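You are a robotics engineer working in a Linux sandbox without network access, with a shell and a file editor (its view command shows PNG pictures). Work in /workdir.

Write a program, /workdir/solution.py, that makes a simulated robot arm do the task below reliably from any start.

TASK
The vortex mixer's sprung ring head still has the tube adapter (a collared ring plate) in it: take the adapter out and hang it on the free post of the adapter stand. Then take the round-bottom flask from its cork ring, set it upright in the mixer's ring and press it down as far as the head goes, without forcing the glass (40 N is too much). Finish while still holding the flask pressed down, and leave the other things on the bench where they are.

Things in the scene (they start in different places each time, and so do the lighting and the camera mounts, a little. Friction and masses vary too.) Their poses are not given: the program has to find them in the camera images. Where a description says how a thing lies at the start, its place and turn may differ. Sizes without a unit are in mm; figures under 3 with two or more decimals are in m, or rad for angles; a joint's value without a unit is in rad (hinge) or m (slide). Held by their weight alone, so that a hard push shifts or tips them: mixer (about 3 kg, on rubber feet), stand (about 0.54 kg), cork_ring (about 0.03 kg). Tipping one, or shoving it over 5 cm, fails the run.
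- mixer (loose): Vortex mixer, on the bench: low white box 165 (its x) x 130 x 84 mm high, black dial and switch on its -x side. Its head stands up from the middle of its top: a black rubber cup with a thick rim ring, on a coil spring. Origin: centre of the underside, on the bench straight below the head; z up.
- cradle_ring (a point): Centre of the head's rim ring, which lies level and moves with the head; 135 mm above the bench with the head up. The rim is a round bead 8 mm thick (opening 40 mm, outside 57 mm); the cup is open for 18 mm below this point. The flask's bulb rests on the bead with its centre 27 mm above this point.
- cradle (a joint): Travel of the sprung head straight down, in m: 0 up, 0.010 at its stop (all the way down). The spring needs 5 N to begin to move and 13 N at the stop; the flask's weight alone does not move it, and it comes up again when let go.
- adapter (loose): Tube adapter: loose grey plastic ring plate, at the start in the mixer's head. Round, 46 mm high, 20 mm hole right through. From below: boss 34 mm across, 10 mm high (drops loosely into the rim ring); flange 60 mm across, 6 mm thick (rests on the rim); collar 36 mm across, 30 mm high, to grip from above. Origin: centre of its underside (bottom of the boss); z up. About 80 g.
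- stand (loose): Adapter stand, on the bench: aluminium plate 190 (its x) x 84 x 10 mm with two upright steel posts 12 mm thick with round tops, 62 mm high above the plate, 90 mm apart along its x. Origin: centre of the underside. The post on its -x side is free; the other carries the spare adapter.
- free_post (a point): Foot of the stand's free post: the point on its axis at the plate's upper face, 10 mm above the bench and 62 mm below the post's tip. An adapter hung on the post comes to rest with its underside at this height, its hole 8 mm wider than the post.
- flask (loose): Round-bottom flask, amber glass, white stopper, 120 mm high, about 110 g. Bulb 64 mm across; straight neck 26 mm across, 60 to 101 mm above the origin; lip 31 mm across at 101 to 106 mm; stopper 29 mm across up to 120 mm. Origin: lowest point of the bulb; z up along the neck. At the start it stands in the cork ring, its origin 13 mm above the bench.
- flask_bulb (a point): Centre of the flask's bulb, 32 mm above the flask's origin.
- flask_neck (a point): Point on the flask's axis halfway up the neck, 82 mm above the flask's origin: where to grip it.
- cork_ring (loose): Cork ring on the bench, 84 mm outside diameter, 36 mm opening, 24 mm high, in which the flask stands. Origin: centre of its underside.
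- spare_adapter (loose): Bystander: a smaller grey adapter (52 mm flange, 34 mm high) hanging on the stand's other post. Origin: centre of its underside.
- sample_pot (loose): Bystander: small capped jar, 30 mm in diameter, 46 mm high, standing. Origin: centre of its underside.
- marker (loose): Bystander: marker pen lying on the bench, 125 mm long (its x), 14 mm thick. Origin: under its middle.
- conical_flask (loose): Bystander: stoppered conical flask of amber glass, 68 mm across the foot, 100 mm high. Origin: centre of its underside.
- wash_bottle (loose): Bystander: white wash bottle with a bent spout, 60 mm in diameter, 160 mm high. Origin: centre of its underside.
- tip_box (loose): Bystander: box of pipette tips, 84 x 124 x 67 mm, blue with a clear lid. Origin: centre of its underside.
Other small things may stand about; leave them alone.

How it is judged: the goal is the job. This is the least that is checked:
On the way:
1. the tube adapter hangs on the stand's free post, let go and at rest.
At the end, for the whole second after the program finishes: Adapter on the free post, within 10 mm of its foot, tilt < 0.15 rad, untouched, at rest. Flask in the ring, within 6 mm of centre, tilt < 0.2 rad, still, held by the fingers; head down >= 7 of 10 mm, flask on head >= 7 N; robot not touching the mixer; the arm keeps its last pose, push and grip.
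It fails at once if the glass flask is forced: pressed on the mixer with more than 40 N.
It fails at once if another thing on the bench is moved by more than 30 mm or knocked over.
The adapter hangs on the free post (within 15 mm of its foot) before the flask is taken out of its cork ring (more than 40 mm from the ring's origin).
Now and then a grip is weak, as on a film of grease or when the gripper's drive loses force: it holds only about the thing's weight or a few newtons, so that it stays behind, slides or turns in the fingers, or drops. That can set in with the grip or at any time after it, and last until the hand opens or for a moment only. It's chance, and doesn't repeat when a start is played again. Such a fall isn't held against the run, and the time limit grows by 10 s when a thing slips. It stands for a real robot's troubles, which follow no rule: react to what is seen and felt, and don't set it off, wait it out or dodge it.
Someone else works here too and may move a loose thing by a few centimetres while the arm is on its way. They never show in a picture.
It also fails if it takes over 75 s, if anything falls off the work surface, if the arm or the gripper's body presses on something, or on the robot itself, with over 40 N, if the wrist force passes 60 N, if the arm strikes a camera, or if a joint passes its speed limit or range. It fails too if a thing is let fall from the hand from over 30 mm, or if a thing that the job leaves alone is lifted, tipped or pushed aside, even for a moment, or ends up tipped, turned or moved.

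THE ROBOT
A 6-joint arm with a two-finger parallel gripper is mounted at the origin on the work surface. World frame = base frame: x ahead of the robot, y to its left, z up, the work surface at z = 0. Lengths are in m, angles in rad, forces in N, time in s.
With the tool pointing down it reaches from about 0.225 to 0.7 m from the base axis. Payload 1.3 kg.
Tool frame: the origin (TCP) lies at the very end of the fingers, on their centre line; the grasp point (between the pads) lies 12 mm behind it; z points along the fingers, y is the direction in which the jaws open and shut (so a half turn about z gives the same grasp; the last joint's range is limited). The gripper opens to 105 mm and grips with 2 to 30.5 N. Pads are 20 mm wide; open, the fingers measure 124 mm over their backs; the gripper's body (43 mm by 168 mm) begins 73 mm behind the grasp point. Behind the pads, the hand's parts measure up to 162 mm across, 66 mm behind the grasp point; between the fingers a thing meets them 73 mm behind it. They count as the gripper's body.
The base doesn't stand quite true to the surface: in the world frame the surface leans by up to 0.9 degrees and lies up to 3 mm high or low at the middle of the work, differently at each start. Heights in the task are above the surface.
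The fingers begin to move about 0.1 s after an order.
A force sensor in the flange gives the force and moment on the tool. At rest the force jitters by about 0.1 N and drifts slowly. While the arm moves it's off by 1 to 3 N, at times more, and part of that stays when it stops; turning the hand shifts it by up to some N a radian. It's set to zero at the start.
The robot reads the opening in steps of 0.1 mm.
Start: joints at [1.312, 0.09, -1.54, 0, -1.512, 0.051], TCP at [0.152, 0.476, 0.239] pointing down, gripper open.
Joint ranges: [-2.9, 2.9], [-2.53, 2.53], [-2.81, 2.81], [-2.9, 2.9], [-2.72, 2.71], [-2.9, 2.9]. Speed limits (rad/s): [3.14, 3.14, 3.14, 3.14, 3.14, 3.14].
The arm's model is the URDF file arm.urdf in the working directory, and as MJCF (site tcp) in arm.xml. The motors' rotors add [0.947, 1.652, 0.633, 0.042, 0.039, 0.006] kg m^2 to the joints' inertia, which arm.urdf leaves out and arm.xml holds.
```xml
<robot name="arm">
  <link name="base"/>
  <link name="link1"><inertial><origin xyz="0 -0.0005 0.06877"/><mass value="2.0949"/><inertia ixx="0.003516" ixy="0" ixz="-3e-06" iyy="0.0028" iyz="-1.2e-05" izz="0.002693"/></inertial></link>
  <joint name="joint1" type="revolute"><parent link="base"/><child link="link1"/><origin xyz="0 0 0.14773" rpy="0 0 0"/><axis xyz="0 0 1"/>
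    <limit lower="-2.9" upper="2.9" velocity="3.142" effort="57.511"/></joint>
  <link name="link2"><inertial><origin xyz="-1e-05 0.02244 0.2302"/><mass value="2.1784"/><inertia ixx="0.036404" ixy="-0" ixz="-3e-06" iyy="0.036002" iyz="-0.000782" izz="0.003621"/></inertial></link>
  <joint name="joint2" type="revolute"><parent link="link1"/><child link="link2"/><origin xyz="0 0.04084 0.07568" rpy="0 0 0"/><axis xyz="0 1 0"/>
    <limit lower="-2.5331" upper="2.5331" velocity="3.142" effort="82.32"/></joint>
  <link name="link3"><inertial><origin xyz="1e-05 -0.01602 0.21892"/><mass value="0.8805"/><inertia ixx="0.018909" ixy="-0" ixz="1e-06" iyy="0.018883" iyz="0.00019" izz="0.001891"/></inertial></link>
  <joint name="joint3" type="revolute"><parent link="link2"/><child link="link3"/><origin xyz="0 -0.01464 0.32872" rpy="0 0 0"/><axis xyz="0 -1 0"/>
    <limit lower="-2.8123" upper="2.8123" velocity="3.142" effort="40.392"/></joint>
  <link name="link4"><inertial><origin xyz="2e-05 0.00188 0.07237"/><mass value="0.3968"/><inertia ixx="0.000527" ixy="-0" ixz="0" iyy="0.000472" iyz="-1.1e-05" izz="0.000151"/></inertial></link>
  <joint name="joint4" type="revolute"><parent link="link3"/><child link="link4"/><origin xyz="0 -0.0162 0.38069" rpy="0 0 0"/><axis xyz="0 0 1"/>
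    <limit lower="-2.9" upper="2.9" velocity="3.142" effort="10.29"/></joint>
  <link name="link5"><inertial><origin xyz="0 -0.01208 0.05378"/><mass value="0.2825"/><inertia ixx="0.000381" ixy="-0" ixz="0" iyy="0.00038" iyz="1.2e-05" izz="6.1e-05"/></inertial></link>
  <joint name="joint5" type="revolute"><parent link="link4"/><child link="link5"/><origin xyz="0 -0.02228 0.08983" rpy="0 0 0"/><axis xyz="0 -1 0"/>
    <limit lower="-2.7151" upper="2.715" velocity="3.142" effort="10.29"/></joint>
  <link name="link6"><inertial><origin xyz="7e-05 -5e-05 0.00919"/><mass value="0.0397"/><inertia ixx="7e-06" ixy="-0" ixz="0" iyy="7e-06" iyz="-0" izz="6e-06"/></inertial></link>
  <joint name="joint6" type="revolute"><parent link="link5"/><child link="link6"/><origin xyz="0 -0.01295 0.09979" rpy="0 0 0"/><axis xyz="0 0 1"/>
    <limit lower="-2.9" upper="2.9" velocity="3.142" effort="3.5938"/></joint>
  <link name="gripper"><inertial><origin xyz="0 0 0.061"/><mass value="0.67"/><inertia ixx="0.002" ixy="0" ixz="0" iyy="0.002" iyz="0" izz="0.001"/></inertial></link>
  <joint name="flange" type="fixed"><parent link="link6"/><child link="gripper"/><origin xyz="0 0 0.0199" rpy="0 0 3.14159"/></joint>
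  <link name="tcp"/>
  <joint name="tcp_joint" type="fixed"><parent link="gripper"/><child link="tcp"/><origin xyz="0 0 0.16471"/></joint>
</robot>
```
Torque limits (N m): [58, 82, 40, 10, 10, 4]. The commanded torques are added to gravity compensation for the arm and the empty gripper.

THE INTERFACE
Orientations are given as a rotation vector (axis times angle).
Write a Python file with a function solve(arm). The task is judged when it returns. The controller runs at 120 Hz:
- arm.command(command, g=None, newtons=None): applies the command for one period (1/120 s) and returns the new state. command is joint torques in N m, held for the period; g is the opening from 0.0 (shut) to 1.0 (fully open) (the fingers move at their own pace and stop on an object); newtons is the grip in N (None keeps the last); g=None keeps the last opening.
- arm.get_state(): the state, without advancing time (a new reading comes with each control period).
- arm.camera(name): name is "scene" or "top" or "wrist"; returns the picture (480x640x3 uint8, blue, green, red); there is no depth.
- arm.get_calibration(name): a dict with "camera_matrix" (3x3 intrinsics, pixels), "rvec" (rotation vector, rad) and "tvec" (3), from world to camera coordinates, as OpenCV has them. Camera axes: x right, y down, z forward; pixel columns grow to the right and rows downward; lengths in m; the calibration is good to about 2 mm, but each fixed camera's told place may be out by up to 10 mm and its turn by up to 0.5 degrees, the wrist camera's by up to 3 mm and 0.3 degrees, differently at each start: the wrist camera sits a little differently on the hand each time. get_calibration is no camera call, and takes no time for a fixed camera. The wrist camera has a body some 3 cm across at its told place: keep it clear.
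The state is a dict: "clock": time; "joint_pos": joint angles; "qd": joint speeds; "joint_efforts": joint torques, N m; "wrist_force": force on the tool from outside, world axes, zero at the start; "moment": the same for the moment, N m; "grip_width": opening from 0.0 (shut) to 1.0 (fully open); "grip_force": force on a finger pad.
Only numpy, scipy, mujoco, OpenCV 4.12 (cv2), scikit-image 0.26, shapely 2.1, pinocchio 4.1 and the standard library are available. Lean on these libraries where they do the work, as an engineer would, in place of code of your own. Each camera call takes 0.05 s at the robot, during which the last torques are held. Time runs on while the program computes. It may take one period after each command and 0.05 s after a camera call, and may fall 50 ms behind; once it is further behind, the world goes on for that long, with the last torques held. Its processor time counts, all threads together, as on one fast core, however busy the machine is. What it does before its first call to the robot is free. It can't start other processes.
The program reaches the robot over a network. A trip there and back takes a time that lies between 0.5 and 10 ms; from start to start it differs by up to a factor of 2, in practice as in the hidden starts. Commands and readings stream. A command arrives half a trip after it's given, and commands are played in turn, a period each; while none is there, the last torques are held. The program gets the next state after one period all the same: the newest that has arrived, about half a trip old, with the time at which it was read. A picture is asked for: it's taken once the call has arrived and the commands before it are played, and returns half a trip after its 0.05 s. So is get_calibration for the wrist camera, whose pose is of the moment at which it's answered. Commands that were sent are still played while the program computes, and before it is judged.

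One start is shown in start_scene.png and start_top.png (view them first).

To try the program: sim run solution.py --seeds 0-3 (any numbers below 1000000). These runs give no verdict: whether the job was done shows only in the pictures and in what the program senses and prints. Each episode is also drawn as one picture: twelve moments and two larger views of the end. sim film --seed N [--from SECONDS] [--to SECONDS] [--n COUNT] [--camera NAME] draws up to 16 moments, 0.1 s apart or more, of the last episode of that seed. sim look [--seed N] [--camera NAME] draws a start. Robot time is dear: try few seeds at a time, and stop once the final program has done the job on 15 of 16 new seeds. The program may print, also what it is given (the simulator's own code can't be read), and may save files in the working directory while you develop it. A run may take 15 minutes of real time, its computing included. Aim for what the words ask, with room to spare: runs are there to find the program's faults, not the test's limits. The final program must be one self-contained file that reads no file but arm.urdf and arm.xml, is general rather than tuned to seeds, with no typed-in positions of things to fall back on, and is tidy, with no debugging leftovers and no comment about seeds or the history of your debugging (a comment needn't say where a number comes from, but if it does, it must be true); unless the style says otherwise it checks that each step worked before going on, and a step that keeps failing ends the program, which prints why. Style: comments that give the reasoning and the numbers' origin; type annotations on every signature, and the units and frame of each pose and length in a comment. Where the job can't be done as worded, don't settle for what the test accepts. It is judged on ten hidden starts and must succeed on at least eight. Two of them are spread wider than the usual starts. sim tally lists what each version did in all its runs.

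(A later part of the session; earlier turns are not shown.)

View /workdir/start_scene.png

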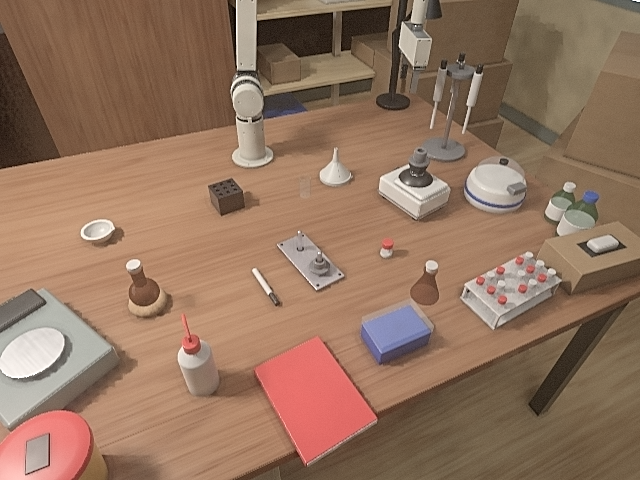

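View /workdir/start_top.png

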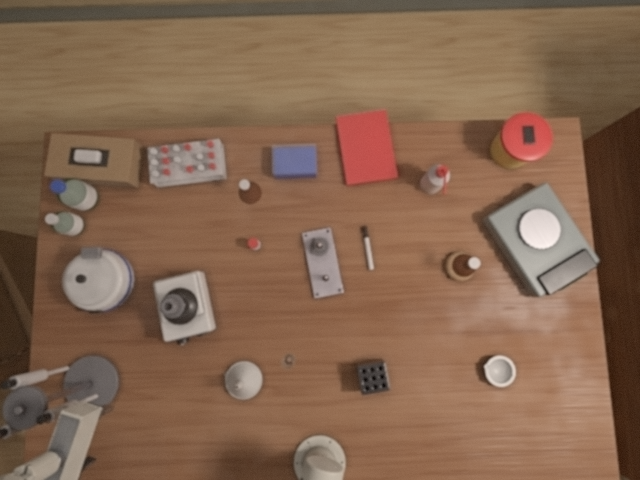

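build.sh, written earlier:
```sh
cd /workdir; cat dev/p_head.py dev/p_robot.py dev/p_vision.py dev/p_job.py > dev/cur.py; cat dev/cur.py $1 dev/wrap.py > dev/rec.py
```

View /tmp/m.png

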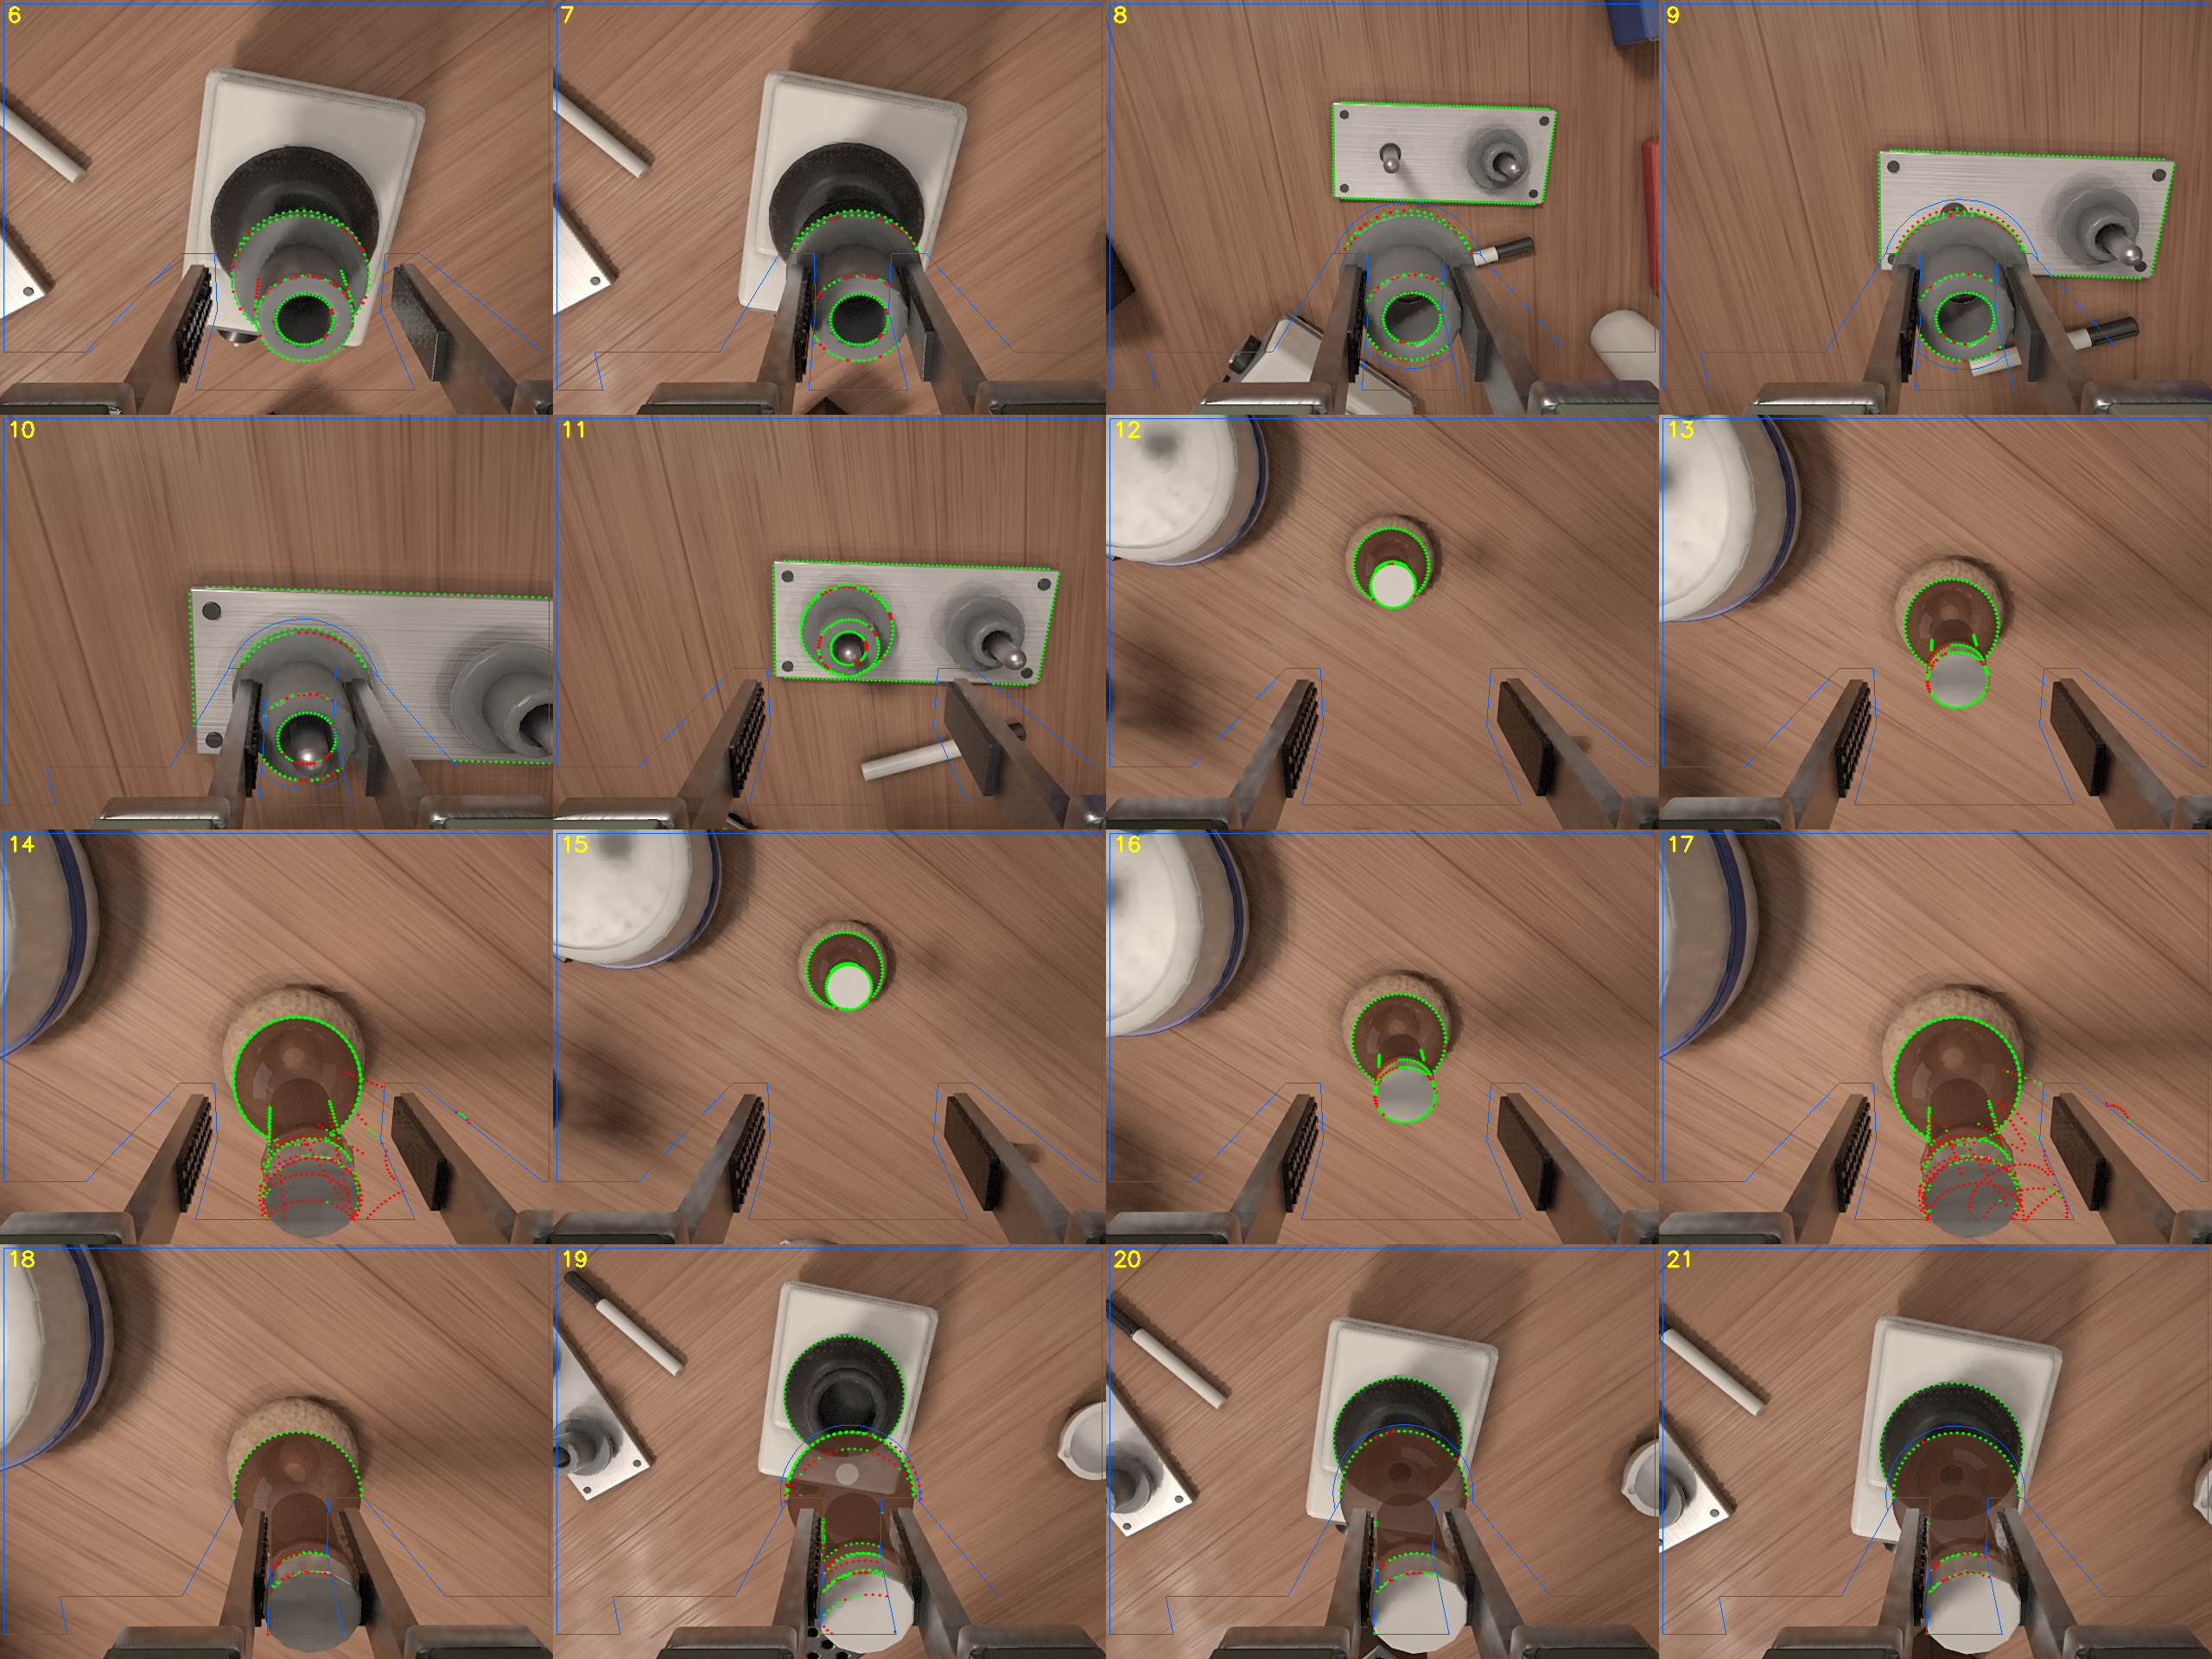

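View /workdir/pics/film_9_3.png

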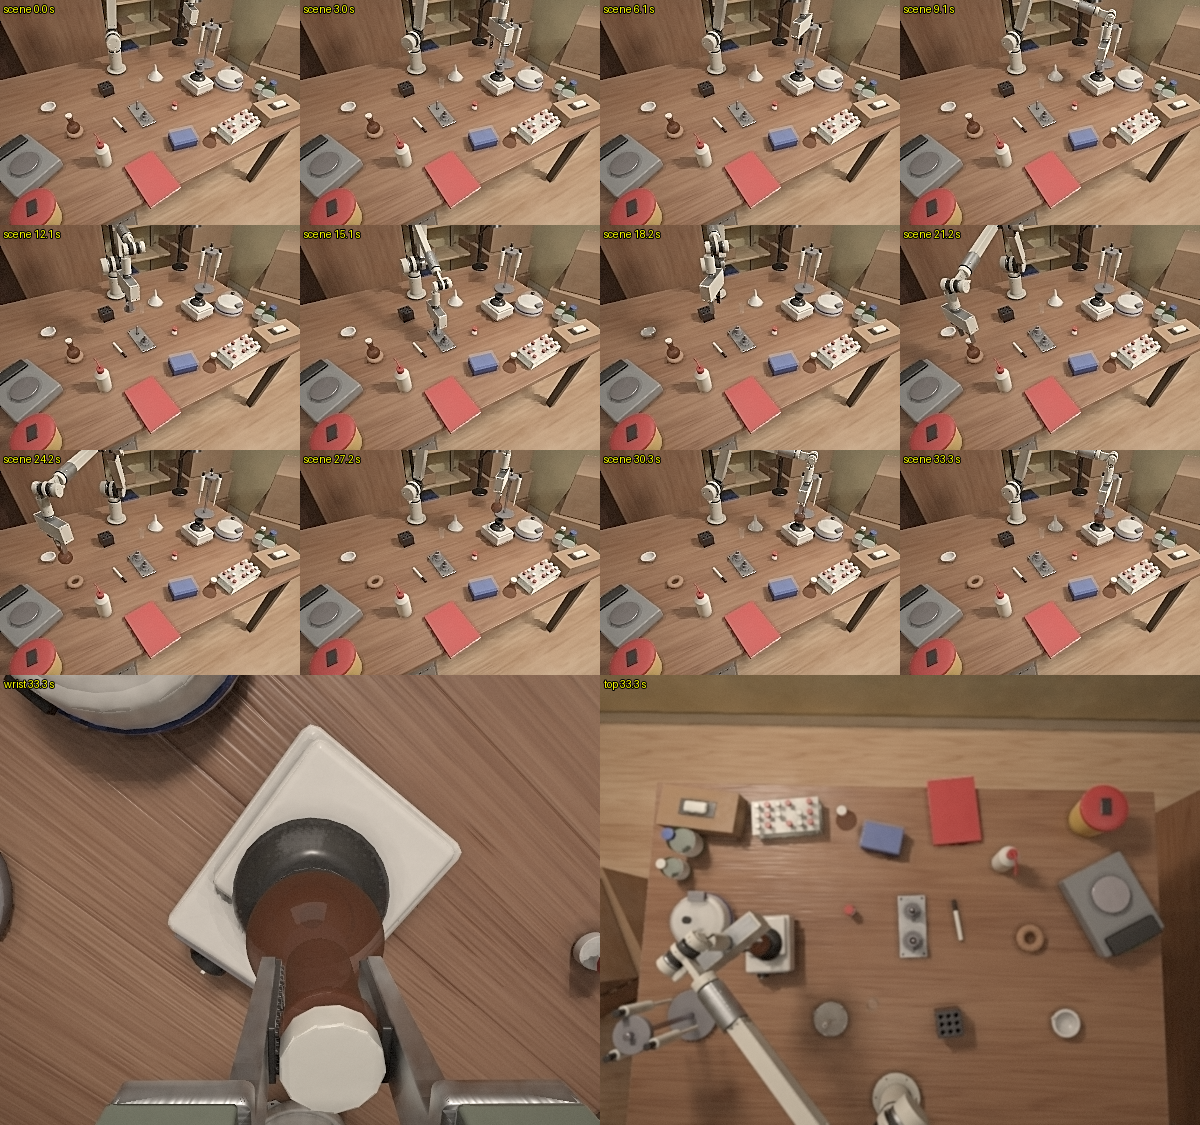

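```bash
cd /workdir; PYTHONPATH=dev python - <<'E'
from ed import *
import re
s=open(V).read()
s=s.replace('''LIGHT, WARMTH = 0, 1         # picture layers: log brightness, and log of red over blue
''','''# A picture has two layers: light (log brightness) and warmth (log of red over blue). For
# each, an edge says whether it rises (+1) or falls (-1) outwards, does either (0), or is
# of no use (None). Warmth still shows an edge where the hand's shadow has evened the light.
Contrast = tuple[int | None, int | None]
DARK: Contrast = (+1, None)          # black rubber or a hole
NEUTRAL: Contrast = (None, +1)       # grey or white, against wood or amber
SHADED: Contrast = (0, +1)           # the same, or against its own shaded side
AMBER: Contrast = (0, -1)
''')
s=s.replace('''    layer: int               # the picture layer in which it shows
    sign: int                # +1 if that layer rises outwards, -1 if it falls, 0 if either
''','''    contrast: Contrast

    def strength(self, across: Sequence[Array], along: Sequence[Array]) -> Array:
        """Evidence for this edge, from each layer's gradient across it and along it."""
        return np.max([(slope * sign if sign else np.abs(slope)) - np.abs(stray)
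                       for sign, slope, stray in zip(self.contrast, across, along)
                       if sign is not None], axis=0)
''')
s=s.replace("layer: int, sign: int","contrast: Contrast").replace("layer, sign","contrast")
s=s.replace("DOME_RADIUS, LIGHT, +1","DOME_RADIUS, DARK").replace("0.0102, LIGHT, +1","0.0102, DARK").replace("WARMTH, +1","NEUTRAL").replace("0.0143, LIGHT, -1","0.0143, SHADED")
s=s.replace("BULB_RADIUS, LIGHT, 0","BULB_RADIUS, AMBER").replace("NECK_WIDTH / 2, LIGHT, 0","NECK_WIDTH / 2, AMBER").replace("LIGHT, 0","SHADED")
s=s.replace("self.layers = (self.log[..., 1].copy(), self.log[..., 2] - self.log[..., 0])","self.light, self.warmth = self.log[..., 1].copy(), self.log[..., 2] - self.log[..., 0]")
s=s.replace("light, warmth = view.layers","light, warmth = view.light, view.warmth").replace("self.view.layers[WARMTH]","self.view.warmth").replace("self.view.layers[LIGHT]","self.view.light")
open(V,'w').write(s)
between(V,"        slopes = np.gradient(map","        # The root keeps",'''        slopes = [np.gradient(map_coordinates(layer, probes.T[::-1], order=1).T, 0.5, axis=2)
                  for layer in (view.light, view.warmth)]
        slope = edge.strength([s.mean(axis=0) for s in slopes], [s.std(axis=0) for s in slopes])
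''')
sub(V,"for layer in view.layers:","for layer in (view.light, view.warmth):")
between(V,"            turned = units","            count += ",'''            turned = [unit.take(index) * (normals @ [[1], [-1j]]).astype(np.complex64) for unit in units]
            score += edge.strength([t.real for t in turned], [t.imag for t in turned]).sum(axis=0)
''')
between(V,"    support: float ","\n\ndef outline",'''    hits: int                # visible outline points that lie on an edge
    gaps: int                # and those that do not

    @property
    def support(self) -> float:
        """Share of the visible outline that lies on edges; a mere scrap of it is no proof."""
        return self.hits / max(self.hits + self.gaps, 25)

    @property
    def merit(self) -> int:
        """For choosing between fits: unlike support, it gains nothing by hiding from view."""
        return self.hits - self.gaps
''')
between(V,"    close = np.abs(misses","\n\ndef steady",'''    # On an edge means within 1.5 pixels or, close up, within the 0.6 mm by which the
    # things' facets and chamfers depart from their models.
    pose, mount = poses(x)
    depth = views[-1].camera.to_local(pose.along(0.04))[2]
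    close = np.abs(misses(x, matches)) < max(1.5, 0.0006 * views[-1].matrix[0, 0] / depth)
    return Fit(pose, mount, int(close.sum()), int((~close).sum()))
''')
sub(V,"key=lambda found: found.support)","key=lambda found: found.merit)")
s=open(J).read()
s=s.replace("key=lambda each: each.support","key=lambda each: each.merit").replace("found = other if other.support > found.support + 0.05 else found","found = other if other.merit > found.merit + RIVAL_MARGIN else found")
s=s.replace("SIDE_LEAN = 1.4 ","RIVAL_MARGIN = 15            # outline points by which a new pose must beat the expected one\nSIDE_LEAN = 1.4 ")
open(J,'w').write(s)
between(J,"        if found.support >= item.shape.trust:\n            self.in_hand","    def check_held",'''        if found.support < item.shape.trust:
            return       # the jaws' width says that it is still there; touch must do the rest
        seen = tool.inverse() @ found.pose
        if np.linalg.norm(seen.p - self.in_hand.p) < 0.003:
            # The fingers hide much of it, so a small change is more likely scatter than slip.
            seen = Pose(0.3 * seen.p + 0.7 * self.in_hand.p, seen.R)
        self.in_hand = seen

''')
between(J,"    def press(",'\n\ndef solve','''    def press(self, seat: Pose) -> None:
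        """Press the flask, held just above the world pose `seat`, down to the head's stop."""
        robot = self.robot
        free = robot.force[2]
        # Height (m) of the TCP at which to give up: the stop, and 6 mm for error and slip.
        floor = robot.tool.p[2] - (robot.tool @ self.in_hand).p[2] + seat.p[2] - HEAD_TRAVEL - 0.006

        def load() -> float:
            """Force (N) of the flask on the head."""
            return float(robot.force[2] - free)

        def creep(speed: float) -> None:
            """One period at `speed` (m/s, up), with the load fed forward to keep the arm stiff."""
            robot.push += (-max(load(), 0.0) * UP - robot.push) * DT / 0.1
            robot.track(robot.goal.shifted(speed * DT * UP))

        # The stop is hard (about 40 N/mm, measured), so the last stretch is taken slowly.
        deadline, head_up = robot.clock + 5.0, robot.tool.p[2]
        while load() < PRESS_FORCE and robot.tool.p[2] > floor and robot.clock < deadline:
            creep(-0.012 if load() < 10.0 else -0.004)
            if load() < 3.5:                 # N: the head does not start to move below 5
                head_up = max(robot.tool.p[2], floor + HEAD_TRAVEL)
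        robot.halt()
        robot.hold(0.2)
        try:
            view = self.look()
            self.measure_mixer(view)
            robot.rest()
            flask, travel = view.carrier @ self.in_hand, head_up - robot.tool.p[2]
            off_centre = level_distance(flask.along(BULB_RADIUS), self.mixer.p)
            report = (f"{load():.1f} N, {travel * 1e3:.1f} mm of travel, "
                      f"{off_centre * 1e3:.1f} mm off centre, tilt {flask.tilt:.2f} rad")
            if not (15.0 < load() < 30.0 and HEAD_TRAVEL - 0.002 < travel < HEAD_TRAVEL + 0.005
                    and off_centre < 0.005 and flask.tilt < 0.12
                    and robot.state["grip_force"] > 0.6 * GRIP_FORCE):
                raise Setback(f"the press is not right: {report}")
            print(f"Pressed: {report}.")
        except Setback:
            # The spring would throw the flask if it were let go of with the head down.
            deadline = robot.clock + 2.0
            while load() > 2.0 and robot.clock < deadline:
                creep(0.012)
            robot.push = np.zeros(3)
            robot.halt()
            if self.held and level_distance((robot.tool @ self.in_hand).p, self.mixer.p) < 0.008:
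                self.let_go()
            raise
''')
E
sh dev/build.sh; cat > dev/ev.py <<'E'
import sys,pickle,glob,time; sys.path.insert(0,'dev')
from show import *
rng=np.random.default_rng(0)
for fn in sys.argv[1:]:
    R=pickle.load(open(fn,'rb')); F={}
    for f in R['fits']:
        k=(f['v'][-1],f['shape'])
        if k not in F and f['support']>.6: F[k]=f
    print(fn)
    for (i,s),f in F.items():
        if s in('MIXER','STAND'): continue
        v=getview(R,i); v.clear=f['clear']; p=Pose(*f['pose']); out=[]; sh=getattr(cur,s); D=f['doubt'] if np.ndim(f['doubt'])==2 else LOOSE_DOUBT
        g=Pose(*f['guess']); r0=fit([v],sh,g,D); r1=steady_fit(v,sh,g,D)
        for k in range(4):
            a=rng.uniform(0,7); g=p.nudged(np.r_[heading(a)*rng.uniform(.012,.04),0,0,0]); r=fit([v],sh,g,D)
            if np.linalg.norm(r.pose.p-p.p)>.004: out.append(r.support*100)
        print(i,s,'old %.2f new %.2f steady %.2f'%(f['support'],r0.support,r1.support),r0.hits,'tool',v.carrier.to_local(r0.pose.p)*1e3,v.carrier.to_local(r1.pose.p)*1e3,r0.pose.R[:2,2]*1e3,'false %.0f'%max(out+[0]))
E
OMP_NUM_THREADS=1 python dev/ev.py data/r2207*.pkl data/r2206*.pkl
```

```text
data/r220700223.pkl
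4 ADAPTER old 0.88 new 0.88 steady 0.83 165 tool [ 40.7   0.4 142.2] [ 40.6   0.6 142. ] [-7.3 -8.4] false 41
5 ADAPTER old 0.83 new 0.83 steady 0.84 164 tool [-0.  -0.2 68.4] [-0.4  0.2 68.1] [-15.9 -10.2] false 38
6 ADAPTER old 0.80 new 0.86 steady 0.84 166 tool [-0.4 -0.2 21.4] [-0.3  0.2 21.4] [  0.4 -10.9] false 38
7 ADAPTER old 0.83 new 0.89 steady 0.87 113 tool [-0.6 -0.2 21.4] [-0.5 -0.1 21.6] [ 8.5 -2.4] false 34
8 ADAPTER old 0.75 new 0.90 steady 0.87 113 tool [-0.9 -0.1 21.5] [-0.5 -0.1 21.9] [ 8.  12.7] false 34
9 ADAPTER old 0.83 new 0.88 steady 0.85 111 tool [-1.3 -0.2 22. ] [-0.5 -0.2 22. ] [11.4 14.5] false 34
10 ADAPTER old 0.68 new 0.75 steady 0.78 95 tool [-1.4 -0.2 21.5] [-1.  -0.2 22. ] [11.7 14.3] false 43
11 ADAPTER old 0.80 new 0.80 steady 0.79 149 tool [  0.4  -0.4 110.9] [ -0.1  -0.3 110.9] [-8.2 -9.6] false 40
12 FLASK old 0.91 new 0.91 steady 0.90 110 tool [ 28.7  -3.3 219.7] [ 28.7  -3.  219.3] [ 1.5 -3.6] false 48
13 FLASK old 0.97 new 0.97 steady 0.97 140 tool [  0.3  -0.2 141.2] [ -0.2  -0.2 140. ] [-4.8 -9.8] false 26
14 FLASK old 0.97 new 0.97 steady 0.84 132 tool [ 0.8 -0.3 70.4] [ 0.3 -0.2 68.9] [ -5.5 -12.4] false 23
15 FLASK old 0.95 new 0.95 steady 0.91 55 tool [ 0.9 -0.3 69.9] [ 0.9 -0.4 67.9] [ -6.4 -10. ] false 28
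16 FLASK old 0.79 new 0.95 steady 0.83 55 tool [ 0.8 -0.3 70.5] [ 0.6 -0.3 68.4] [-14.8  -2.4] false 32
17 FLASK old 0.66 new 0.93 steady 0.91 54 tool [ 0.9 -0.3 70.3] [ 1.  -0.3 67. ] [-17.3  -0. ] false 31
18 FLASK old 0.78 new 0.93 steady 0.77 55 tool [ 2.3 -0.5 70. ] [ 1.1 -0.5 72.3] [-26.9   0.2] false 33
data/r220700408.pkl
4 ADAPTER old 0.81 new 0.81 steady 0.82 151 tool [ 40.   -0.8 142.4] [ 39.8  -0.9 141.9] [-10.2  -3.6] false 34
5 ADAPTER old 0.81 new 0.81 steady 0.80 159 tool [ 0.2  0.4 68.6] [-0.5  0.4 68.7] [-14.2 -10.4] false 40
6 ADAPTER old 0.76 new 0.79 steady 0.80 152 tool [ 0.4  0.5 20.7] [ 0.1  0.3 20.6] [-11.9  -4.2] false 36
7 ADAPTER old 0.71 new 0.82 steady 0.78 106 tool [-0.   0.6 20.5] [ 0.2  0.5 20.6] [4.3 5.9] false 29
8 ADAPTER old 0.83 new 0.94 steady 0.95 120 tool [-0.2  0.7 20.9] [-0.1  0.7 21.1] [-0.7  7.1] false 41
9 ADAPTER old 0.86 new 0.92 steady 0.91 119 tool [-0.3  0.7 20.9] [-0.1  0.7 21.1] [1.  7.1] false 35
10 ADAPTER old 0.72 new 0.83 steady 0.82 107 tool [ 0.   0.5 20.4] [ 0.1  0.5 20.5] [0.8 3.1] false 40
11 ADAPTER old 0.83 new 0.83 steady 0.82 157 tool [  0.4   0.4 110.5] [  0.2  -0.  110.3] [-10.8  -7.1] false 37
12 FLASK old 0.97 new 0.97 steady 0.88 121 tool [ 39.5  -3.7 227.9] [ 39.2  -2.9 228.3] [-11.5  -7.8] false 38
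13 FLASK old 0.99 new 0.99 steady 0.73 145 tool [  0.   -0.9 140.1] [ -0.9   1.  140.6] [-17.9  -2.5] false 42
14 FLASK old 0.80 new 0.90 steady 0.70 123 tool [ 1.5 -1.5 68.4] [ 1.6 -0.3 66.5] [-20.3   0.9] false 34
15 FLASK old 0.78 new 0.86 steady 0.86 50 tool [ 1.5 -1.  67.8] [ 1.5 -0.9 66.9] [-8.9  5.5] false 44
16 FLASK old 0.69 new 0.83 steady 0.80 48 tool [ 2.  -1.1 68. ] [ 1.9 -0.9 66.4] [ -2.8 -10.4] false 32
17 FLASK old 0.67 new 0.83 steady 0.80 48 tool [ 2.1 -1.1 67.7] [ 2.1 -0.9 66. ] [ -3.8 -10.4] false 19
18 FLASK old 0.64 new 0.86 steady 0.75 49 tool [ 3.6 -0.9 66.7] [ 3.6 -0.4 62.9] [ -7.6 -13.3] false 32
data/r220724229.pkl
4 ADAPTER old 0.96 new 0.96 steady 0.88 180 tool [ 39.9  -0.1 143.7] [ 39.7  -0.1 143.4] [-14.6   6. ] false 40
5 ADAPTER old 0.84 new 0.84 steady 0.82 165 tool [-0.4  0.6 68.5] [-0.7  0.7 68.4] [-10.1   2. ] false 32
6 ADAPTER old 0.81 new 0.88 steady 0.86 168 tool [-0.4  0.5 20.9] [-0.3  0.5 21.1] [ 6.3 -5.9] false 56
7 ADAPTER old 0.79 new 0.87 steady 0.86 111 tool [-0.3  1.1 20.6] [-0.2  1.  20.9] [ 6.5 -4.5] false 48
8 ADAPTER old 0.80 new 0.90 steady 0.95 115 tool [-0.6  0.9 20.8] [ 0.1  1.  21.1] [ 3.8 23.6] false 30
9 ADAPTER old 0.82 new 0.86 steady 0.80 109 tool [-0.9  1.  20.6] [ 1.2  0.9 19.5] [ 3.7 30.8] false 34
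10 ADAPTER old 0.72 new 0.84 steady 0.81 102 tool [-0.8  1.2 18.2] [-0.5  1.1 18.7] [ 2.9 16.2] false 42
11 ADAPTER old 0.81 new 0.81 steady 0.82 151 tool [  1.1   0.4 107.4] [  0.7   0.5 107.2] [ -0.4 -12.2] false 29
12 FLASK old 0.91 new 0.91 steady 0.96 108 tool [ 29.9  -5.  216.9] [ 30.   -4.2 215.8] [ 5.7 -8.2] false 47
13 FLASK old 0.90 new 0.96 steady 0.94 139 tool [ -0.1  -0.6 141.5] [ -0.4   0.3 140.6] [  1.  -13.3] false 30
14 FLASK old 0.74 new 0.93 steady 0.76 125 tool [ 0.7 -0.3 69.6] [ 0.5  0.6 67.7] [ -1.8 -18.3] false 30
15 FLASK old 0.98 new 0.98 steady 0.98 121 tool [ 38.5   0.6 216.6] [ 38.6   1.3 215.7] [ 4.8 -7.4] false 41
16 FLASK old 0.93 new 0.97 steady 0.87 140 tool [ -0.2  -0.3 141.7] [ -0.3   0.5 140.3] [  0.8 -13.4] false 43
17 FLASK old 0.73 new 0.96 steady 0.76 129 tool [ 0.7 -0.1 69.7] [ 0.6  0.7 67.6] [ -3.3 -16.9] false 32
18 FLASK old 0.78 new 0.90 steady 0.84 53 tool [ 0.6  0.1 69.2] [ 0.7  0.4 67.3] [ -4.4 -10.7] false 38
19 FLASK old 0.81 new 0.88 steady 0.79 51 tool [ 0.5  0.1 69.8] [ 0.2  0.2 68.2] [-12.3   2.1] false 25
20 FLASK old 0.82 new 0.93 steady 0.90 56 tool [ 0.9  0.1 70.1] [ 1.   0.3 70.3] [-0.5 -2.8] false 30
21 FLASK old 0.85 new 0.91 steady 0.78 53 tool [-0.  -0.3 70.4] [ 0.1 -0.1 71. ] [ 1.2 -7.6] false 42
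data/r220697764.pkl
4 ADAPTER old 0.92 new 0.92 steady 0.91 171 tool [ 41.4   0.9 144.7] [ 41.4   1.  144.7] [ 3.9 -2.8] false 35
5 ADAPTER old 0.82 new 0.82 steady 0.82 160 tool [-0.5  0.4 68. ] [-0.5  0.5 68.1] [2.1 1.2] false 35
6 ADAPTER old 0.81 new 0.87 steady 0.92 167 tool [-0.2  0.4 20.2] [ 0.1  0.2 20.7] [ 9.9 11.3] false 49
7 ADAPTER old 0.77 new 0.85 steady 0.86 107 tool [-0.4  0.3 20.2] [-0.2  0.2 21.2] [13.7 12.9] false 41
8 ADAPTER old 0.83 new 0.86 steady 0.83 108 tool [-0.2  0.1 20.1] [ 0.3  0.2 20.5] [ 2.9 19.7] false 31
9 ADAPTER old 0.84 new 0.88 steady 0.77 111 tool [-0.5  0.2 20. ] [ 1.3  0.1 19.1] [ 3.4 27. ] false 26
10 ADAPTER old 0.79 new 0.87 steady 0.69 110 tool [-0.9  0.3 20.4] [ 0.8  0.3 19.6] [ 2.7 29.1] false 34
11 ADAPTER old 0.83 new 0.83 steady 0.83 159 tool [ -0.4  -0.3 110.9] [ -0.1  -0.1 111.2] [7.9 7.6] false 36
12 FLASK old 1.00 new 1.00 steady 0.91 116 tool [ 51.2  11.5 221. ] [ 51.7  11.1 222.7] [13.8  1.4] false 40
13 FLASK old 1.00 new 1.00 steady 0.97 142 tool [ -0.7   0.7 138.3] [ -0.5  -0.  139.3] [9.  2.9] false 32
14 FLASK old 0.90 new 0.89 steady 0.85 119 tool [ 0.3  0.7 67.8] [ 0.4  0.2 67.8] [5.9 5.9] false 25
15 FLASK old 0.98 new 0.98 steady 1.00 55 tool [ 0.3  0.5 67.4] [ 0.3  0.5 67.9] [ 2.6 -1.4] false 37
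16 FLASK old 0.80 new 0.96 steady 0.98 54 tool [ 0.5  0.5 67.7] [ 0.5  0.5 68.1] [1.2 1.6] false 25
17 FLASK old 0.75 new 1.00 steady 1.00 56 tool [ 0.3  0.6 67.6] [ 0.3  0.5 68.3] [2.4 3.2] false 28
18 FLASK old 0.75 new 0.89 steady 0.91 48 tool [-1.2  0.2 68. ] [-1.2  0.4 71.1] [8.3 5.1] false 25
```

```bash
cd /workdir; PYTHONPATH=dev python - <<'E'
from ed import *
between(V,"def steady_fit(","def search(","")
s=open(J).read(); s=s.replace("steady_fit(view, ","fit([view], "); open(J,'w').write(s)
sub(J,'''        if np.linalg.norm(seen.p - self.in_hand.p) < 0.003:
            # The fingers hide much of it, so a small change is more likely scatter than slip.
            seen = Pose(0.3 * seen.p + 0.7 * self.in_hand.p, seen.R)
        self.in_hand = seen
''','''        shift, turn = seen.p - self.in_hand.p, np.cross(self.in_hand.R[:, 2], seen.R[:, 2])
        # The fingers hide much of it, so a small change is more likely scatter than slip.
        small = np.linalg.norm(shift) < 0.003 and np.linalg.norm(turn) < 0.05
        self.in_hand = self.in_hand.nudged(0.3 * np.r_[shift, turn]) if small else seen
''')
sub(V,"adapter_edges, 0.55","adapter_edges, 0.58")
E
sh dev/build.sh;  sim run dev/rec.py --seeds 5-10 | grep -v drawn
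```

```text
seed 5: ran (30.57 s, 1.07 s of it while the program computed)
  peaks (forces smoothed over 0.04 s; joint_speed as a share of its limit): {'wrist_N': 19.37, 'joint_speed': 0.54}
  printed:
    Pressed: 19.2 N, 10.8 mm of travel, 0.5 mm off centre, tilt 0.00 rad.
    29.3 s: adapter hung up, flask held down in the mixer's head.
    saved data/r220949453.pkl
seed 6: ran (29.97 s, 1.02 s of it while the program computed)
  peaks (forces smoothed over 0.04 s; joint_speed as a share of its limit): {'wrist_N': 19.34, 'joint_speed': 0.54}
  printed:
    Pressed: 15.6 N, 10.9 mm of travel, 0.6 mm off centre, tilt 0.01 rad.
    28.7 s: adapter hung up, flask held down in the mixer's head.
    saved data/r220949980.pkl
seed 7: ran (31.72 s, 1.1 s of it while the program computed)
  peaks (forces smoothed over 0.04 s; joint_speed as a share of its limit): {'wrist_N': 19.53, 'joint_speed': 0.54}
  printed:
    Pressed: 19.5 N, 10.7 mm of travel, 0.4 mm off centre, tilt 0.00 rad.
    30.4 s: adapter hung up, flask held down in the mixer's head.
    saved data/r220959044.pkl
seed 8: ran (28.67 s, 1.07 s of it while the program computed)
  peaks (forces smoothed over 0.04 s; joint_speed as a share of its limit): {'wrist_N': 19.7, 'joint_speed': 0.54}
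  printed:
    Pressed: 20.8 N, 10.6 mm of travel, 1.1 mm off centre, tilt 0.00 rad.
    27.4 s: adapter hung up, flask held down in the mixer's head.
    saved data/r220948040.pkl
seed 9: ran (29.57 s, 1.2 s of it while the program computed)
  peaks (forces smoothed over 0.04 s; joint_speed as a share of its limit): {'wrist_N': 19.01, 'joint_speed': 0.54}
  printed:
    Pressed: 20.3 N, 10.6 mm of travel, 0.6 mm off centre, tilt 0.00 rad.
    28.3 s: adapter hung up, flask held down in the mixer's head.
    saved data/r221059178.pkl
seed 10: ran (29.77 s, 1.23 s of it while the program computed)
  peaks (forces smoothed over 0.04 s; joint_speed as a share of its limit): {'wrist_N': 19.31, 'joint_speed': 0.54}
  printed:
    Pressed: 18.5 N, 10.7 mm of travel, 0.7 mm off centre, tilt 0.00 rad.
    28.5 s: adapter hung up, flask held down in the mixer's head.
    saved data/r221070787.pkl
6 run
```

```bash
cd /workdir; cat > dev/press.py <<'E'
import sys,pickle; sys.path.insert(0,'dev')
from show import *
m=mujoco.MjModel.from_xml_path('arm.xml'); d=mujoco.MjData(m)
def z(q): d.qpos[:]=q; mujoco.mj_kinematics(m,d); return d.site_xpos[0,2]*1e3
for fn in sys.argv[1:]:
    R=pickle.load(open(fn,'rb')); L=np.array(R['log']); T=L[-120::5]; print(fn)
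    print(' t',(T[:,0]-L[-1,0])*100); print(' F',T[:,21]); print(' z',np.array([z(q)-z(L[-1,1:7]) for q in T[:,1:7]])*100)
    held=(L[:,-1]>1); e=np.flatnonzero(np.diff(held.astype(int))); e=np.r_[e,len(L)]
    for a,b in zip(e[::2],e[1::2]): s=L[a+30:b-30]; print(' grip %.1f-%.1f'%(L[a,0],L[b-1,0]),s[:,-1].min().round(1),s[:,-2].min()*105,s[:,-2].max()*105) if len(s) else None
    print(' moves',[(f['v'][-1],f['shape'],int(np.linalg.norm(f['pose'][0]-f['guess'][0])*1e3),round(f['support'],2)) for f in R['fits'] if f['support']<.76 or np.linalg.norm(f['pose'][0]-f['guess'][0])>.01])
E
python dev/press.py data/r2209*.pkl data/r2210*.pkl
```

```text
data/r220948040.pkl
 t [-105.8 -101.7  -97.5  -93.3  -89.2  -85.   -80.8  -76.7  -72.5  -68.3  -64.2  -60.   -55.8  -51.7  -47.5  -43.3  -39.2  -35.   -30.8  -26.7  -22.5  -18.3  -14.2   -3.3]
 F [11.3 11.8 12.  12.3 12.3 13.2 13.4 14.5 15.  15.8 16.8 17.2 18.8 20.1 20.1 19.8 19.5 19.9 19.7 19.7 19.9 19.8 19.7 20. ]
 z [114.5 101.7  68.   64.4  43.4  38.9  35.9  30.4  27.5  24.8  21.6  15.4  11.2   5.9   3.6   3.7   4.5   5.2   4.    4.1   4.8   4.1   2.4   0.4]
 grip 8.7-13.6 30.0 34.36436322101656 34.36436322101656
 grip 20.3-27.4 30.0 28.767561393489437 28.767561393489437
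 moves []
data/r220949453.pkl
 t [-113.3 -109.2 -105.  -100.8  -96.7  -92.5  -88.3  -84.2  -80.   -75.8  -71.7  -67.5  -63.3  -59.2  -55.   -50.8  -46.7  -42.5  -38.3  -34.2  -30.   -25.8  -21.7   -3.3]
 F [11.1 11.1 11.4 11.3 11.3 11.7 12.  13.3 13.3 14.9 16.4 17.6 18.7 20.4 19.4 19.2 19.  18.6 19.2 19.2 19.  18.9 18.8 18.4]
 z [116.1 110.6  83.8  72.5  57.6  38.1  35.9  32.6  31.1  28.1  22.5  18.2  15.    9.8   4.3   1.2   0.5   1.7   2.7   2.    1.4   1.7   2.    0.7]
 grip 9.4-15.8 30.0 36.26727584237579 36.26727584237579
 grip 22.5-29.3 30.0 28.767561393489437 28.767561393489437
 moves []
data/r220949980.pkl
 t [-105.8 -101.7  -97.5  -93.3  -89.2  -85.   -80.8  -76.7  -72.5  -68.3  -64.2  -60.   -55.8  -51.7  -47.5  -43.3  -39.2  -35.   -30.8  -26.7  -22.5  -18.3  -14.2   -3.3]
 F [12.3 12.4 12.1 12.5 13.4 13.4 13.4 14.7 15.3 16.4 17.  17.7 19.5 20.2 18.7 17.9 18.3 18.  18.3 18.3 18.3 18.2 18.5 15.1]
 z [139.3 120.8  98.1  93.9  73.5  73.   68.4  64.1  61.1  56.1  52.7  48.8  43.   37.   30.8  29.8  30.1  30.   28.7  29.6  29.9  29.6  28.6  -0.6]
 grip 10.1-16.0 30.0 36.043403769274704 36.043403769274704
 grip 21.9-28.7 30.0 28.767561393489437 28.767561393489437
 moves []
data/r220959044.pkl
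 t [-110.8 -106.7 -102.5  -98.3  -94.2  -90.   -85.8  -81.7  -77.5  -73.3  -69.2  -65.   -60.8  -56.7  -52.5  -48.3  -44.2  -40.   -35.8  -31.7  -27.5  -23.3  -19.2   -3.3]
 F [11.1 11.4 11.7 11.4 11.2 11.8 12.7 13.6 14.9 15.2 16.2 17.7 18.7 19.8 19.  19.1 19.1 19.1 19.2 19.2 18.9 19.  18.7 18.9]
 z [118.7  92.   86.5  65.8  39.3  36.5  28.4  25.9  24.7  20.5  15.6  11.8   8.6   4.3   2.8   2.1   1.2   1.    1.1   1.8   2.2   1.    2.5   1.6]
 grip 10.0-16.4 30.0 35.371787549971444 35.371787549971444
 grip 23.1-30.4 30.0 28.767561393489437 28.767561393489437
 moves []
data/r221059178.pkl
 t [-114.2 -110.  -105.8 -101.7  -97.5  -93.3  -89.2  -85.   -80.8  -76.7  -72.5  -68.3  -64.2  -60.   -55.8  -51.7  -47.5  -43.3  -39.2  -35.   -30.8  -26.7  -22.5   -3.3]
 F [11.5 10.8 11.3 11.6 11.6 12.1 12.1 11.9 13.9 14.  15.4 16.  17.6 19.2 18.6 19.2 18.6 18.7 18.6 19.  18.6 18.6 18.9 18.7]
 z [145.7 110.2 113.   90.5  61.7  66.5  28.2  29.2  21.   18.3  16.4  11.6   7.2   0.7   0.9   0.9   0.9   0.5  -0.6   1.2   0.9   0.7   0.3   1. ]
 grip 9.5-15.3 30.0 35.707595659623074 35.707595659623074
 grip 21.4-28.3 30.0 28.767561393489437 28.767561393489437
 moves [(1, 'MIXER', 10, 1.0), (8, 'STAND', 12, 1.0)]
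data/r221070787.pkl
 t [-105.8 -101.7  -97.5  -93.3  -89.2  -85.   -80.8  -76.7  -72.5  -68.3  -64.2  -60.   -55.8  -51.7  -47.5  -43.3  -39.2  -35.   -30.8  -26.7  -22.5  -18.3  -14.2   -3.3]
 F [10.9 11.6 11.9 11.9 12.4 13.  13.1 14.1 15.1 15.  16.9 17.4 19.3 19.7 19.8 19.9 19.5 19.3 19.5 19.6 19.7 19.7 19.3 17.5]
 z [132.3 110.8  98.9  73.1  71.   47.2  44.6  42.7  37.1  35.8  29.   25.5  18.5  15.4  12.9  13.9  13.1  12.5  13.8  12.7  12.   12.7  12.6   1.7]
 grip 10.2-15.5 30.0 34.70017133066819 34.70017133066819
 grip 21.4-28.5 30.0 28.767561393489437 28.767561393489437
 moves []
```

```bash
cd /workdir; cat > /tmp/a.py <<'E'
import sys,pickle; sys.path.insert(0,'dev')
from show import *
m=mujoco.MjModel.from_xml_path('arm.xml'); d=mujoco.MjData(m)
def p(q): d.qpos[:]=q; mujoco.mj_kinematics(m,d); return d.site_xpos[0]*1e3
np.set_printoptions(precision=2)
for fn in sys.argv[1:]:
  R=pickle.load(open(fn,'rb')); L=np.array(R['log'])
  for r in np.r_[L[-300:-20:20],L[-20::2]]: print('%.2f'%r[0],p(r[1:7])-p(L[-1,1:7]),(r[1:7]-L[-1,1:7])*1e3,r[13:19],r[19:22])
E
python /tmp/a.py data/r220949980.pkl
```

```text
26.11 [-3.85  2.29 13.25] [ -0.05  -2.9   24.31   0.25 -42.7    0.01] [ 0.93  5.23 -1.93 -0.37  0.45 -0.15] [ 0.12 -4.72 -0.56]
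26.27 [-3.64  2.16 11.28] [ -0.05  -2.72  20.36   0.23 -37.54   0.  ] [ 1.06  5.3  -1.99 -0.36  0.45 -0.15] [ 1.27 -4.84  0.42]
26.44 [-2.61  1.52 10.78] [ -0.07  -2.91  19.06   0.18 -31.89   0.  ] [ 1.01  8.29 -4.56 -0.17  0.43 -0.16] [ 1.15 -4.62  4.48]
26.61 [-2.78  1.63  7.85] [ -0.05  -1.85  14.25   0.15 -27.28   0.01] [ 1.25  9.09 -5.48 -0.05  0.38 -0.16] [ 1.21 -4.5   7.21]
26.77 [-2.96  1.72  5.29] [ -0.05  -1.42   9.37   0.13 -22.58   0.01] [ 1.25 10.82 -6.49  0.09 -0.54 -0.16] [ 2.49 -4.76  9.72]
26.94 [-3.2   1.88  3.96] [ -0.03  -1.17   6.87   0.12 -20.83   0.01] [ 1.3   9.42 -6.94  0.17 -0.55 -0.16] [ 2.48 -5.25 10.07]
27.11 [-3.5   2.04  3.46] [ -0.04  -1.19   5.76   0.11 -20.79   0.  ] [ 1.28 11.79 -7.35  0.18 -0.35 -0.16] [ 2.74 -5.72 10.92]
27.27 [-3.59  2.09  2.61] [ -0.04  -0.95   4.26   0.09 -19.47  -0.  ] [ 1.58 12.01 -6.56  0.21 -0.58 -0.16] [ 3.18 -5.33 11.13]
27.44 [-3.64  2.12  1.96] [ -0.04  -0.8    3.08   0.12 -18.33   0.01] [ 1.51 12.08 -6.93  0.24 -0.07 -0.16] [ 2.8  -5.49 11.57]
27.61 [-3.49  2.02  1.39] [ -0.04  -0.65   2.08   0.07 -16.58   0.01] [ 1.62 12.22 -8.03  0.24 -0.64 -0.16] [ 3.83 -5.03 12.25]
27.77 [-3.52  2.05  0.74] [ -0.04  -0.39   1.02   0.09 -15.52   0.01] [ 1.63 11.23 -8.32  0.29 -0.14 -0.16] [ 3.2  -5.7  13.43]
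27.94 [-3.23  1.86  0.61] [ -0.05  -0.31   0.87   0.05 -14.12  -0.  ] [ 1.66 13.85 -9.68  0.4  -0.2  -0.16] [ 3.23 -5.68 15.35]
28.11 [-2.94  1.7   0.43] [  0.01  -0.16   0.68  -0.02 -12.72   0.02] [  1.43  14.96 -11.58   0.54  -0.13  -0.16] [ 3.35 -5.74 19.48]
28.27 [-2.17  1.27  0.3 ] [ 0.01 -0.1   0.5  -0.   -9.44  0.  ] [ 0.02 10.01 -8.11  0.6  -0.48 -0.  ] [ 3.5  -6.04 18.31]
28.44 [-2.18  1.28  0.3 ] [ 0.02 -0.11  0.49  0.01 -9.44  0.  ] [-0.01  9.64 -8.19  0.61 -0.51  0.  ] [ 3.7  -5.99 18.34]
28.46 [-2.18  1.28  0.3 ] [ 0.02 -0.12  0.48  0.   -9.43  0.01] [-0.02 10.14 -8.21  0.6  -0.52 -0.01] [ 3.48 -6.09 18.31]
28.48 [-2.18  1.27  0.3 ] [ 0.   -0.12  0.49 -0.   -9.43  0.02] [-0.04 10.05 -8.12  0.63 -0.52 -0.  ] [ 3.86 -6.32 18.25]
28.49 [-2.18  1.27  0.3 ] [ 0.01 -0.1   0.49 -0.01 -9.46 -0.01] [ 0.2   9.85 -8.09  0.62 -0.52  0.01] [ 3.83 -6.21 18.07]
28.51 [-2.18  1.27  0.29] [ 0.   -0.09  0.49  0.   -9.44 -0.01] [ 0.06  9.92 -8.18  0.61 -0.53 -0.  ] [ 3.94 -5.97 18.33]
28.52 [-2.15  1.26  0.29] [ 0.01 -0.12  0.45 -0.   -9.27 -0.01] [ 0.   11.24 -8.35  0.64  0.02  0.  ] [ 2.63 -5.6  18.51]
28.61 [ 0.18 -0.11 -0.01] [-0.01  0.04  0.03 -0.    0.72 -0.  ] [ 0.16  8.65 -6.44  0.63 -0.88 -0.  ] [ 1.69 -5.93 15.03]
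28.62 [ 0.05 -0.03  0.  ] [-0.01 -0.01 -0.01  0.    0.22 -0.01] [ 0.11  8.63 -6.36  0.59 -0.68  0.01] [ 1.15 -5.81 14.84]
28.64 [-0.   -0.   -0.01] [-0.01  0.01  0.    0.01 -0.01 -0.01] [ 0.04  8.58 -6.36  0.59 -0.72  0.  ] [ 1.35 -5.52 15.31]
28.66 [ 0.   -0.    0.01] [-0.01  0.01  0.02  0.02 -0.01 -0.02] [ 0.   11.23 -8.34  0.64  0.03 -0.  ] [ 1.46 -5.53 15.05]
```

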